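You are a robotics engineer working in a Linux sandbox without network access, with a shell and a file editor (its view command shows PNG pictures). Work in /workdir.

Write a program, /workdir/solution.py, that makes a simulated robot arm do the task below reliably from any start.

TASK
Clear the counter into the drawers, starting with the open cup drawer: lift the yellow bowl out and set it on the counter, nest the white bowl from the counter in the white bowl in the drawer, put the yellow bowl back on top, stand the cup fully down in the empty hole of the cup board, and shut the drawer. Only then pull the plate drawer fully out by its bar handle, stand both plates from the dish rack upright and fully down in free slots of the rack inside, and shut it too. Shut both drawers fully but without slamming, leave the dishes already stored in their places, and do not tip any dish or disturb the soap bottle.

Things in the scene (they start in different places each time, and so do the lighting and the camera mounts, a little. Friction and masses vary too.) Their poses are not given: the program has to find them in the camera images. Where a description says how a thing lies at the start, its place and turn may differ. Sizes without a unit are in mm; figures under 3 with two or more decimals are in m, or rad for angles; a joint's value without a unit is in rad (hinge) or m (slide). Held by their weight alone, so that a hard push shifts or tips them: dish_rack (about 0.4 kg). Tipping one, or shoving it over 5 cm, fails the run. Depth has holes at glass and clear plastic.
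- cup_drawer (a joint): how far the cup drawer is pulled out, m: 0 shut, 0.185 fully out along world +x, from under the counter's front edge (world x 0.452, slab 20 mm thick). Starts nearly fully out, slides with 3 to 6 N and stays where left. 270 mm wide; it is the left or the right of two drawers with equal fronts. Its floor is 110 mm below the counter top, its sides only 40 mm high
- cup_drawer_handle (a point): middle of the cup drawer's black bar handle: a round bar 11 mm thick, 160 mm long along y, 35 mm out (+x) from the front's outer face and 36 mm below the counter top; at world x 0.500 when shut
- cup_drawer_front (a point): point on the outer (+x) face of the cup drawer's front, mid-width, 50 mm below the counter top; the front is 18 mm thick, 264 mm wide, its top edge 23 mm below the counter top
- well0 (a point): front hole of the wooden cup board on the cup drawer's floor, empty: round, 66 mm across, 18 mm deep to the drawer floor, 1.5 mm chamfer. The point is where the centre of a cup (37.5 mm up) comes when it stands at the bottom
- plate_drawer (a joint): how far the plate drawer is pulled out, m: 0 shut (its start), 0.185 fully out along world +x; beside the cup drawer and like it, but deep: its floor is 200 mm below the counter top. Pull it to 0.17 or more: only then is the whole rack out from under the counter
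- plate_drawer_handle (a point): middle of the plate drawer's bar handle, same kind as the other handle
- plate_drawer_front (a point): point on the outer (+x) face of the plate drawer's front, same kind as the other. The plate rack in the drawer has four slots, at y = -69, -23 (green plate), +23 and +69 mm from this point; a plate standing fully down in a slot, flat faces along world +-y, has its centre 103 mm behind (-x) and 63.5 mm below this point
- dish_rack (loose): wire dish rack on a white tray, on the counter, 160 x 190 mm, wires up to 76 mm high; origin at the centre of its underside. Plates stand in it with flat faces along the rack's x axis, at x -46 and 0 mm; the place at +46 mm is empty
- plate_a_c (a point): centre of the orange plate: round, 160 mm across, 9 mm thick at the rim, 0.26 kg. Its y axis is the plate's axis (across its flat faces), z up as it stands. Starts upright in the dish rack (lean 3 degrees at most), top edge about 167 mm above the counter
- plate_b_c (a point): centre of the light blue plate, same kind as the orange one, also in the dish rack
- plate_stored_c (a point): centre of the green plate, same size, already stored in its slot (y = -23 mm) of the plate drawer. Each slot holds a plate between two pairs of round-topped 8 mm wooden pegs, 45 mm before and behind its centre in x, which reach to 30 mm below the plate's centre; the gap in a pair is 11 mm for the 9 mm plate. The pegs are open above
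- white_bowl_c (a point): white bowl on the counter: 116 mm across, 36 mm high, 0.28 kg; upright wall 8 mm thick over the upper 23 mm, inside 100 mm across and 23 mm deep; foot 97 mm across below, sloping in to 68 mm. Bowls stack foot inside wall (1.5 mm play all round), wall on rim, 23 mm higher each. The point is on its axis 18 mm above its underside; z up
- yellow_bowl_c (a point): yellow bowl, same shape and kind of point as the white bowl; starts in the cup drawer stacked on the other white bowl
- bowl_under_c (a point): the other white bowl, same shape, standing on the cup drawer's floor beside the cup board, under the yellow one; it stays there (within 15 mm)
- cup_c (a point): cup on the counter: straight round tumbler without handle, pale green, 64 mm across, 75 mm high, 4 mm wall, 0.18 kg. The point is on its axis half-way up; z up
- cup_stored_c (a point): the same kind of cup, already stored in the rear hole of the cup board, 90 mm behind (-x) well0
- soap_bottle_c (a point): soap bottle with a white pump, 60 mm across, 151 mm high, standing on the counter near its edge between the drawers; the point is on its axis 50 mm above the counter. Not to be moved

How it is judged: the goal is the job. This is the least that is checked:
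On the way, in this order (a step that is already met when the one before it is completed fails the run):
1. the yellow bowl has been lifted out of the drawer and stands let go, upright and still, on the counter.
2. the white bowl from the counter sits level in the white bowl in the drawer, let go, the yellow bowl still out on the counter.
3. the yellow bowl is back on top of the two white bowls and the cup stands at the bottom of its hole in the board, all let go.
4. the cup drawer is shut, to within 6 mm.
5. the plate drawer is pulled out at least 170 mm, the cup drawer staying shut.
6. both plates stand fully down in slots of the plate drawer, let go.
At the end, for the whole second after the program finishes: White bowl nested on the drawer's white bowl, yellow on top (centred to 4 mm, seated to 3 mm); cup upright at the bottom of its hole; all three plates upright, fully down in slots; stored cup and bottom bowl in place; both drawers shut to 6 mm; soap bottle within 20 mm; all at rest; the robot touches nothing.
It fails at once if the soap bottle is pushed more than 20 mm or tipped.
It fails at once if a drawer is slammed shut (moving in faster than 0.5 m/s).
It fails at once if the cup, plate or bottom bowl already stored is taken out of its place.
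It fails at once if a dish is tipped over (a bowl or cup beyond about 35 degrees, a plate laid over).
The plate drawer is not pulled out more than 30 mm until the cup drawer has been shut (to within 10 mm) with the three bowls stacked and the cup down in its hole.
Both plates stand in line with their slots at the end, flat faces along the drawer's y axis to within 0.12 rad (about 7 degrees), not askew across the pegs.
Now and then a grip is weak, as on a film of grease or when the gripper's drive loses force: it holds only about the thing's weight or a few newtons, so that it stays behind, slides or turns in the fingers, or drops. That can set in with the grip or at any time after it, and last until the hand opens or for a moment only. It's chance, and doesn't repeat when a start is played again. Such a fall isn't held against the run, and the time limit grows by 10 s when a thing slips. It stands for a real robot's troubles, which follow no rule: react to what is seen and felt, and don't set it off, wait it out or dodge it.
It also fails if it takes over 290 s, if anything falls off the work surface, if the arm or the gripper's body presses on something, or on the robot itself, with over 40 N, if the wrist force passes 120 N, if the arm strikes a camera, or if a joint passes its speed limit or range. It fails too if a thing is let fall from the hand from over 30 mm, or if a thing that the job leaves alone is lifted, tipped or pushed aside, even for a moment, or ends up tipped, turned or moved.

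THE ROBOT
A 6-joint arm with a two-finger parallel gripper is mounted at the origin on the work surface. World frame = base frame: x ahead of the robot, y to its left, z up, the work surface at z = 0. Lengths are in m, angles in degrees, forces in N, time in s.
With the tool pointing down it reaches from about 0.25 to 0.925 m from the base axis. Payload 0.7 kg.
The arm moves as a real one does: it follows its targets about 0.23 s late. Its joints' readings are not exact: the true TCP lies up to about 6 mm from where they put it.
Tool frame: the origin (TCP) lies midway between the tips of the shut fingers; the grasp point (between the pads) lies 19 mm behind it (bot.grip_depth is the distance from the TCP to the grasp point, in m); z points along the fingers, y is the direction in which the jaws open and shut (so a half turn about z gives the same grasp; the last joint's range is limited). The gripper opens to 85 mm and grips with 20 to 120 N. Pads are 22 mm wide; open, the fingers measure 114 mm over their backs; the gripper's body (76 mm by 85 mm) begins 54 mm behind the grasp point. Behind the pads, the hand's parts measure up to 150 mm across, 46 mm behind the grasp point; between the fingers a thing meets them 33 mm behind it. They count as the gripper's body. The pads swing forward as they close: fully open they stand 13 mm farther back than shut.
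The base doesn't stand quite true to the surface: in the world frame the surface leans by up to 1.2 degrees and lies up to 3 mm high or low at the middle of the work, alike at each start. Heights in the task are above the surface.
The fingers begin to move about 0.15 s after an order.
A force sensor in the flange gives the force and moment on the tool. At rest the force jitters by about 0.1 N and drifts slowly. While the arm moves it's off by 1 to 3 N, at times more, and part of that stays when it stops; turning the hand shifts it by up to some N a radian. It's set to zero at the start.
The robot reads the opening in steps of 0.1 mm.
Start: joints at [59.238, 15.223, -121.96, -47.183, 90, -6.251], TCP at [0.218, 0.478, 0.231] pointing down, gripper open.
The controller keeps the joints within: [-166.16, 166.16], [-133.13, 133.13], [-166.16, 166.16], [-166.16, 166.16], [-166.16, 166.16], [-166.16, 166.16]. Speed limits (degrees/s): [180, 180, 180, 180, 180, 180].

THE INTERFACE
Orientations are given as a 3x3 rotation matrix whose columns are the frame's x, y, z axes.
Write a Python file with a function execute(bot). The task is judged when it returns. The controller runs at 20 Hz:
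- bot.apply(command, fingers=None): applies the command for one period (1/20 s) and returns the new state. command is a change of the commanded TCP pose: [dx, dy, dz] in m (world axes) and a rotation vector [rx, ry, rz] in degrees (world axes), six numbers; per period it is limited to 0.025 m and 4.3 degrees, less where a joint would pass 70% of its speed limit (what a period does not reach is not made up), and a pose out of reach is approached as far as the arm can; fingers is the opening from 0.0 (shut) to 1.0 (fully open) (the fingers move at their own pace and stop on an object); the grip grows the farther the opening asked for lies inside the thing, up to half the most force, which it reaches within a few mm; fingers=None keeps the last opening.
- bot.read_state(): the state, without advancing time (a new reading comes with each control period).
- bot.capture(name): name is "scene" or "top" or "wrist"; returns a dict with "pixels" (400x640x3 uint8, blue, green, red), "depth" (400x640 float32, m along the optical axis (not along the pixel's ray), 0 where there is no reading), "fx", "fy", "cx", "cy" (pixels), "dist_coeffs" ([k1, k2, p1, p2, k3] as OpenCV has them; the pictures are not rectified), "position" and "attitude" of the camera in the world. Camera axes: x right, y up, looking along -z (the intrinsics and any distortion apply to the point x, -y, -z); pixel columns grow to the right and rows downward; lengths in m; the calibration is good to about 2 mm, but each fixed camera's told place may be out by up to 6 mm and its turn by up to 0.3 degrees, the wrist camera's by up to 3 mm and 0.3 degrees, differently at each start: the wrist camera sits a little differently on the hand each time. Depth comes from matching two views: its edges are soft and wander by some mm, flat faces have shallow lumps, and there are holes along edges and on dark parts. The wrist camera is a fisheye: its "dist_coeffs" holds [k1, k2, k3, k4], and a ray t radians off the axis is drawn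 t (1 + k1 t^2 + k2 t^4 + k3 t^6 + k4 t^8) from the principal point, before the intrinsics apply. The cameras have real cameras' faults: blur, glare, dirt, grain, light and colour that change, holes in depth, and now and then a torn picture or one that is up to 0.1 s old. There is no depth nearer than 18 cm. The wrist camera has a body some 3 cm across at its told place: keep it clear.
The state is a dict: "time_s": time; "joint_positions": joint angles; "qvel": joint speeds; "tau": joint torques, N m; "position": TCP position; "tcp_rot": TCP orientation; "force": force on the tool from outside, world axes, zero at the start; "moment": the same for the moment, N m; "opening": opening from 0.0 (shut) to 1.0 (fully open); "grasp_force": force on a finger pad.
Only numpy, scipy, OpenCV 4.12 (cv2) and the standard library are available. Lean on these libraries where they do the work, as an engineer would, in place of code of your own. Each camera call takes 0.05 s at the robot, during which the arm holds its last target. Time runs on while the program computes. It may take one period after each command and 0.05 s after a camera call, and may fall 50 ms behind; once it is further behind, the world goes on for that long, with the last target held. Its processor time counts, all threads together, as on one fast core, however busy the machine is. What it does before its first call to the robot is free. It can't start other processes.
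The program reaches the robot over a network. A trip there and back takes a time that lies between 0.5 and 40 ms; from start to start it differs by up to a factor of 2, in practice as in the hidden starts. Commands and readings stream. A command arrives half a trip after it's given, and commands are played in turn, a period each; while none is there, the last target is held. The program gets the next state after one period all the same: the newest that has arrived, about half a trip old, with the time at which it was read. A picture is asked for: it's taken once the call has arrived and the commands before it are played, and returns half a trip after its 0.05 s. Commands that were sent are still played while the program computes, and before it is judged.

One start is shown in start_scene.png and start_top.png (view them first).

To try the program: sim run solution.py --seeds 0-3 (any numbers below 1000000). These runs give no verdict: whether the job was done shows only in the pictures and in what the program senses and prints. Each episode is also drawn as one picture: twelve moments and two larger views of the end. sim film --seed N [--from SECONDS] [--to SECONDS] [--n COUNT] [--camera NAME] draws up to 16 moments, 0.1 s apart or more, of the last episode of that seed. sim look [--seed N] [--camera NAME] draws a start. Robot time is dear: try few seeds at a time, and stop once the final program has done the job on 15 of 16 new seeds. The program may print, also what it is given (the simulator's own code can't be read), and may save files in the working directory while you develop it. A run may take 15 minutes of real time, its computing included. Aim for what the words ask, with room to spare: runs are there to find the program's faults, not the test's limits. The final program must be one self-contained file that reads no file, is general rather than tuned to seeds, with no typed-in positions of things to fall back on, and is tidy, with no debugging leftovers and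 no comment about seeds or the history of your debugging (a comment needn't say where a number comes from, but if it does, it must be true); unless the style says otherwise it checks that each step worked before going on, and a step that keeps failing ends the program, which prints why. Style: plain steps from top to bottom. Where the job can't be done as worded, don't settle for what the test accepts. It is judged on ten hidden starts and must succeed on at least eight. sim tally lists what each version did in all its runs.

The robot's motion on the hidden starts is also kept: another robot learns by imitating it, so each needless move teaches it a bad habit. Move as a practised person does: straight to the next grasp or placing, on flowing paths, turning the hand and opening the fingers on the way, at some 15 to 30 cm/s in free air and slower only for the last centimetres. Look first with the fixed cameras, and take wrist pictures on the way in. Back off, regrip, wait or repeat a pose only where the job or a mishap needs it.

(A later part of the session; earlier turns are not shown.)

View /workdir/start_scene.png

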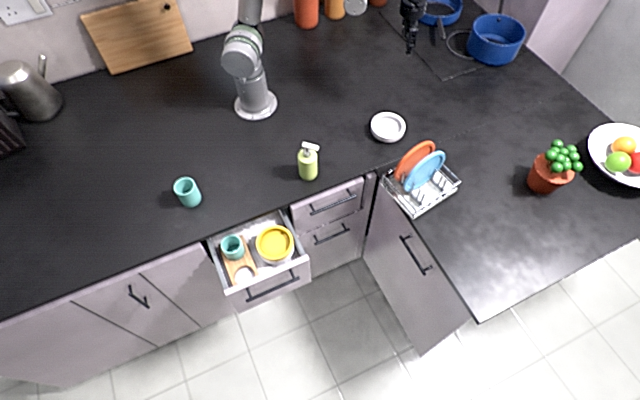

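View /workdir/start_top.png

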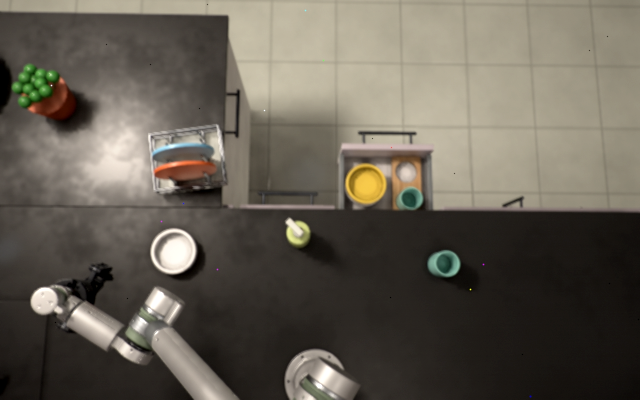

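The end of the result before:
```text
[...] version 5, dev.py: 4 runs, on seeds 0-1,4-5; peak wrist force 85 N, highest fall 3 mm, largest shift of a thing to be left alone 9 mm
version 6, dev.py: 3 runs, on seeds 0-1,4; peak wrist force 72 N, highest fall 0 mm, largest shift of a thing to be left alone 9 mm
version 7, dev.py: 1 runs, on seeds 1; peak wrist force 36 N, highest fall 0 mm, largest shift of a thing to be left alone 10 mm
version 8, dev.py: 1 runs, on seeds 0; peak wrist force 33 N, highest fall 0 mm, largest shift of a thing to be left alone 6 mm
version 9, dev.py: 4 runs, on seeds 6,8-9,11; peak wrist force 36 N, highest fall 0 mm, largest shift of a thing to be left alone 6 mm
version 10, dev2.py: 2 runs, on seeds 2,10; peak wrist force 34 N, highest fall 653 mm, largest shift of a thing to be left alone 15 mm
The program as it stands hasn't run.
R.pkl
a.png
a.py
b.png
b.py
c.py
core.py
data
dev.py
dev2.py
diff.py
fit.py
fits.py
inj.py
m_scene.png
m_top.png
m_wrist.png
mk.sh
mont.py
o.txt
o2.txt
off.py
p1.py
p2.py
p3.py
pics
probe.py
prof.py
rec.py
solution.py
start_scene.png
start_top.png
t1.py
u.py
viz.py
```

```bash
cd /workdir; cat > g.py <<'E'
import pickle,glob,numpy as np
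for f in sorted(glob.glob('data/r*.pkl')):
    try: log=pickle.load(open(f,'rb'))[0]
    except Exception as e: continue
    if len(log)<500: continue
    g=np.array([s['grasp_force'] for _,_,s in log]);z=np.array([s['position'][2] for _,_,s in log]);o=np.array([s['opening']*85 for _,_,s in log])
    on=(g>8)&(o>3);i=0
    print(f)
    while i<len(g):
        if on[i]:
            j=i
            while j<len(g) and on[j]: j+=1
            if j-i>6:
                k=i+np.argmax(z[i:j]>z[i+3]+.001)
                print('  w%.0f n%d'%(o[i+4],j-i),g[k-1:k+16].round().astype(int),'min',g[k:j-4].min().round() if j-4>k else '', 'dz',((z[k-1:k+16:4]-z[i+3])*1000).round())
            i=j
        i+=1
E
python3 g.py
```

```text
data/r11072.pkl
  w7 n45 [57 57 57 57 57 57 57 57 57 57 57 57 57 57 57 57 57] min 57.0 dz [  0.  12.  41.  76. 111.]
  w28 n13 [14 15 34 27 23 23 23 23 23 23 23 23 17  9  0  0  0] min 15.0 dz [ 0.  0. -0.  0.  8.]
  w7 n64 [57 57 58 58 58 57 58 58 58 58 58 58 58 58 58 58 58] min 57.0 dz [ 0. 12. 34. 49. 57.]
  w7 n24 [57 58 58 58 58 58 58 58 58 58 58 58 58 58  0  0  0] min 58.0 dz [ 0. 12. 33. 43. 46.]
  w7 n75 [58 58 58 58 58 58 58 58 58 58 58 58 58 58 58 58 58] min 58.0 dz [ 1. 16. 34. 39. 34.]
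  w7 n78 [58 58 58 58 58 58 58 58 58 58 58 58 58 58 58 58 58] min 58.0 dz [ 0. 12. 33. 45. 51.]
  w62 n23 [66 66 66 66 66 66 66 66 66 66 66 66 66  0  0  0  0] min 66.0 dz [ 1. 16. 43. 64. 76.]
data/r13725.pkl
  w7 n76 [57 57 57 57 57 57 57 57 57 57 57 57 57 57 57 57 57] min 57.0 dz [  0.  20.  54.  90. 121.]
  w7 n77 [56 56 56 56 56 56 56 56 56 56 56 56 56 56 56 56 56] min 56.0 dz [ 0. 18. 39. 51. 58.]
  w7 n69 [57 57 57 57 57 57 57 57 57 57 67 65 65 65 65 65 65] min 57.0 dz [ 0. 17. 36. 46. 50.]
  w62 n154 [66 66 66 66 66 66 66 66 66 66 66 66 66 66 66 66 66] min 66.0 dz [ 0. 18. 45. 68. 88.]
  w10 n45 [ 0  9 12 16 16 16 16 16 17 17 17 17 17 17 17 17 17] min 9.0 dz [-0.  0. -0. -0. -0.]
  w8 n122 [59 59 59 59 59 59 59 59 59 59 59 59 59 59 59 59 59] min 59.0 dz [  0.  24.  59.  95. 125.]
  w8 n8 [ 0 61 60 60 60 60 25  9  8  7  6  3  4  6  7  0  0] min 60.0 dz [-0.  0. -0. 17. 68.]
  w8 n120 [59 59 59 59 59 59 59 59 59 59 59 59 59 59 59 59 59] min 59.0 dz [  0.  25.  59.  90. 104.]
data/r25062.pkl
  w7 n78 [58 58 58 58 58 58 58 58 58 58 58 58 58 58 58 58 58] min 58.0 dz [  0.  12.  41.  76. 110.]
  w7 n95 [55 55 55 55 55 55 55 55 55 55 55 55 55 55 55 55 55] min 55.0 dz [  0.  12.  40.  79. 121.]
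  w7 n73 [55 55 55 55 55 55 55 55 55 55 55 55 55 55 55 55 55] min 55.0 dz [ 0. 12. 31. 44. 50.]
  w63 n138 [66 66 66 66 66 66 66 66 66 66 66 66 66 66 66 66 66] min 66.0 dz [ 0. 15. 37. 41. 41.]
  w10 n59 [ 0 11 15 15 15 15 15 16 16 16 16 16 16 16 16 16 16] min 11.0 dz [-0.  0. -0. -0. -0.]
  w8 n145 [59 59 59 59 59 59 59 59 59 59 59 59 59 59 59 59 59] min 59.0 dz [  1.  22.  56.  90. 115.]
  w8 n139 [59 59 59 59 59 59 59 59 59 59 59 59 59 59 59 59 59] min 59.0 dz [  1.  22.  56.  88. 103.]
data/r34327.pkl
  w7 n76 [57 57 57 57 57 57 57 57 57 57 57 57 57 57 57 57 57] min 57.0 dz [  0.  20.  54.  89. 119.]
  w7 n99 [54 54 54 54 54 54 54 54 54 54 54 54 54 54 54 54 54] min 54.0 dz [  0.  19.  51.  86. 122.]
  w7 n69 [57 57 57 57 57 57 58 57 57 57 57 57 57 57 57 57 57] min 57.0 dz [ 0. 17. 34. 44. 49.]
  w62 n122 [65 66 66 66 66 66 66 66 66 66 66 66 66 66 66 66 66] min 66.0 dz [ 0. 15. 30. 33. 36.]
  w10 n55 [ 0 13 16 16 16 16 16 16 16 17 17 17 16 16 16 16 16] min 13.0 dz [-0.  0. -0. -0. -0.]
  w8 n141 [59 59 59 59 59 59 59 59 59 59 59 59 59 59 59 59 59] min 59.0 dz [  0.  24.  59.  90. 102.]
  w8 n138 [59 59 59 59 59 59 59 59 59 59 59 59 59 59 59 59 59] min 59.0 dz [  0.  25.  59.  90. 101.]
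data/r42249.pkl
  w7 n77 [56 56 56 56 56 56 56 56 56 56 56 56 56 56 56 56 56] min 56.0 dz [  0.  12.  41.  76. 110.]
  w7 n83 [54 54 54 54 54 54 54 54 54 54 54 54 54 54 54 54 54] min 54.0 dz [ 0. 12. 34. 53. 60.]
  w7 n72 [54 54 54 54 54 54 54 54 54 54 54 54 54 54 54 54 54] min 54.0 dz [ 0. 12. 31. 43. 50.]
  w63 n138 [66 66 66 66 66 66 66 66 66 66 66 66 66 66 66 66 66] min 66.0 dz [ 1. 15. 36. 41. 41.]
  w10 n59 [ 0 12 16 16 16 16 16 16 16 17 17 17 17 16 16 16 16] min 12.0 dz [-0.  0. -0. -0. -0.]
  w8 n148 [59 59 59 59 59 59 59 59 59 59 59 59 59 59 59 59 59] min 59.0 dz [  1.  22.  56.  89. 107.]
  w8 n143 [59 59 59 59 59 59 59 59 59 59 59 59 59 59 59 59 59] min 59.0 dz [  1.  22.  55.  88. 103.]
data/r43018.pkl
  w7 n102 [55 55 55 55 55 55 55 55 55 55 55 55 55 55 55 55 55] min 55.0 dz [  0.  19.  52.  85. 120.]
  w7 n87 [55 55 56 56 56 56 56 56 56 56 56 56 56 56 56 56 56] min 55.0 dz [  0.  17.  48.  83. 109.]
  w7 n94 [56 56 56 56 56 56 56 56 56 56 56 56 56 56 56 56 56] min 56.0 dz [  0.  18.  56. 104. 145.]
  w63 n100 [66 66 66 66 66 66 66 66 66 66 66 66 66 66 66 66 66] min 66.0 dz [ 1. 22. 37. 35. 31.]
  w10 n57 [ 3 11 15 15 15 15 15 15 16 16 16 16 16 16 15 15 15] min 11.0 dz [ 0.  0. -0. -0. -0.]
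  w8 n128 [59 59 59 59 59 59 59 59 59 59 59 59 59 59 59 59 59] min 59.0 dz [  0.  23.  56.  89. 123.]
data/r47852.pkl
  w7 n81 [56 56 56 56 56 56 56 56 56 56 56 56 56 56 56 56 56] min 56.0 dz [  0.  20.  55.  90. 124.]
  w7 n105 [56 56 56 56 56 56 56 56 56 56 56 56 56 56 56 56 56] min 56.0 dz [ 0. 18. 45. 65. 84.]
  w7 n71 [56 56 56 56 56 56 56 56 56 56 56 56 56 56 56 56 56] min 56.0 dz [ 0. 19. 51. 73. 81.]
  w62 n115 [65 66 66 66 66 66 66 66 66 66 66 66 66 66 66 66 66] min 66.0 dz [ 0. 16. 34. 40. 40.]
  w10 n55 [ 0 12 12 16 16 15 16 16 16 16 16 16 16 16 16 16 16] min 12.0 dz [-0.  0. -0. -0. -0.]
  w8 n127 [60 59 59 59 59 59 59 59 59 59 59 59 59 59 59 59 59] min 59.0 dz [  0.  24.  59.  95. 121.]
  w8 n123 [59 59 59 59 59 59 59 59 59 59 59 59 59 59 59 59 59] min 59.0 dz [  0.  25.  59.  90. 103.]
data/r49793.pkl
  w7 n84 [57 57 57 57 57 57 57 57 57 57 57 57 57 57 57 57 57] min 57.0 dz [  1.  18.  49.  84. 118.]
  w7 n86 [58 58 58 58 58 58 58 58 58 58 58 58 58 58 58 58 58] min 58.0 dz [  0.  12.  39.  77. 111.]
  w7 n83 [56 56 56 56 56 56 56 56 56 56 56 56 56 56 56 56 56] min 56.0 dz [ 1. 12. 36. 56. 63.]
  w62 n129 [65 65 65 65 65 65 65 65 65 65 65 65 65 65 65 65 65] min 65.0 dz [ 1. 16. 37. 44. 46.]
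  w10 n56 [ 0 12 16 15 15 15 15 16 16 16 16 16 16 16 16 16 16] min 12.0 dz [-0.  0. -0. -0. -0.]
  w8 n142 [59 59 59 59 59 59 59 59 59 59 59 59 59 59 59 59 59] min 59.0 dz [  1.  22.  56.  89. 109.]
  w8 n138 [59 59 59 59 59 59 59 59 59 59 59 59 59 59 59 59 59] min 59.0 dz [  0.  15.  47.  81. 103.]
data/r57432.pkl
  w7 n96 [62 62 62 62 62 62 62 62 62 62 62 62 62 62 62 62 62] min 62.0 dz [  0.  18.  51.  84. 117.]
  w7 n13 [20 16  9  9 15  0  0  0  0  0  0  0  0  0  0  0  0] min  dz [ 0. 18. 51. 58. 79.]
  w7 n110 [61 61 61 61 61 61 61 61 61 61 61 61 61 61 61 61 61] min 61.0 dz [ 0. 18. 44. 65. 84.]
  w7 n87 [58 58 58 58 58 58 58 58 58 58 58 58 58 58 58 58 58] min 58.0 dz [ 1. 18. 48. 76. 93.]
  w62 n116 [66 66 66 66 66 66 66 66 66 66 66 66 66 66 66 66 66] min 66.0 dz [ 0. 16. 35. 42. 44.]
  w10 n47 [ 0 14 16 16 16 16 16 16 16 16 16 16 16 16 16 16 16] min 14.0 dz [-0.  0. -0. -0. -0.]
  w8 n10 [8 9 6 5 5 7 0 0 0 0 0 0 0 0 0 0 0] min  dz [-0. 24. 70. 78. 79.]
  w8 n158 [59 59 59 59 59 59 59 59 59 59 59 59 59 59 59 59 59] min 59.0 dz [  0.  23.  56.  90. 124.]
  w8 n151 [59 59 59 59 59 59 59 59 59 59 59 59 59 59 59 59 59] min 59.0 dz [  0.  23.  55.  89. 118.]
data/r65010.pkl
  w7 n80 [56 56 56 56 56 56 56 56 56 56 56 56 56 56 56 56 56] min 56.0 dz [  1.  18.  49.  85. 117.]
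  w7 n167 [58 58 58 58 58 58 58 58 58 58 58 58 58 50 59 59 59] min 50.0 dz [ 0. 11. 35. 56. 73.]
  w7 n85 [56 56 56 56 56 56 56 56 56 56 56 56 56 56 56 56 56] min 56.0 dz [ 0. 12. 36. 54. 61.]
  w7 n17 [30 26 22 16 23 29 30  0  0  0  0  0  0  0  0  0  0] min 22.0 dz [ 0. 12. 38. 42. 44.]
  w7 n74 [57 57 57 57 57 57 57 57 57 57 57 57 57 57 57 57 57] min 57.0 dz [ 0. 12. 31. 44. 50.]
  w63 n117 [66 66 66 66 66 66 66 66 66 66 66 66 66 66 66 66 66] min 66.0 dz [ 0. 15. 34. 40. 42.]
  w10 n55 [ 0 13 16 16 16 16 16 17 16 17 17 17 17 17 17 17 17] min 13.0 dz [-0.  0. -0. -0. -0.]
  w8 n133 [59 59 59 59 59 59 59 59 59 59 59 59 59 59 59 59 59] min 59.0 dz [  1.  22.  55.  91. 122.]
  w8 n130 [59 59 59 59 59 59 59 59 59 59 59 59 59 59 59 59 59] min 59.0 dz [  1.  22.  55.  88. 101.]
data/r65035.pkl
  w7 n90 [57 57 58 58 58 58 58 58 58 58 58 58 58 58 58 58 58] min 57.0 dz [  0.  19.  51.  85. 118.]
  w7 n111 [56 56 56 56 56 56 56 56 56 56 56 56 56 56 56 56 56] min 56.0 dz [ 0. 17. 45. 72. 98.]
  w7 n86 [57 58 58 58 58 58 58 58 58 58 58 58 58 58 58 58 58] min 57.0 dz [ 1. 18. 47. 72. 80.]
  w62 n135 [66 66 66 66 66 66 66 66 66 66 66 66 66 66 66 66 66] min 66.0 dz [ 0. 16. 35. 40. 41.]
data/r97692.pkl
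  w7 n42 [56 56 56 56 56 56 56 56 56 56 56 56 56 56 56 56 56] min 56.0 dz [  0.  12.  41.  76. 110.]
  w28 n11 [13 15 25 21 14 14 14 14 14 14 14 13  8  0  0  0  0] min 14.0 dz [ 0.  0.  0.  0. 13.]
  w7 n58 [58 58 58 58 58 58 58 58 58 58 58 58 58 58 58 58 58] min 58.0 dz [ 0. 12. 37. 57. 55.]
  w7 n26 [39 36 31 24 23 36 39 39 39 39 39 39 43 46 48 45  1] min 23.0 dz [ 0. 11. 16. 13.  7.]
  w7 n111 [56 56 56 56 56 56 56 56 56 56 56 56 56 56 56 56 56] min 56.0 dz [ 0. 12. 39. 65. 88.]
  w7 n55 [57 57 57 57 57 57 57 57 57 57 57 57 58 58 58 57 57] min 57.0 dz [ 0. 12. 32. 45. 51.]
  w7 n64 [55 55 55 55 55 55 55 55 55 55 55 55 55 55 55 55 55] min 55.0 dz [  0.  13.  42.  75. 100.]
  w63 n127 [66 66 66 66 66 66 66 66 66 66 66 66 66 66 66 66 66] min 66.0 dz [ 1. 16. 36. 42. 45.]
  w10 n54 [ 0 12 16 16 16 16 16 16 17 17 17 17 17 17 17 17 17] min 12.0 dz [-0.  0. -0. -0. -0.]
  w8 n148 [60 60 60 60 60 60 60 60 60 60 60 60 60 60 60 60 60] min 60.0 dz [  1.  23.  56.  88. 103.]
  w8 n145 [59 59 59 59 59 59 59 59 59 59 59 59 59 59 59 59 59] min 59.0 dz [  0.  15.  47.  81. 103.]
```

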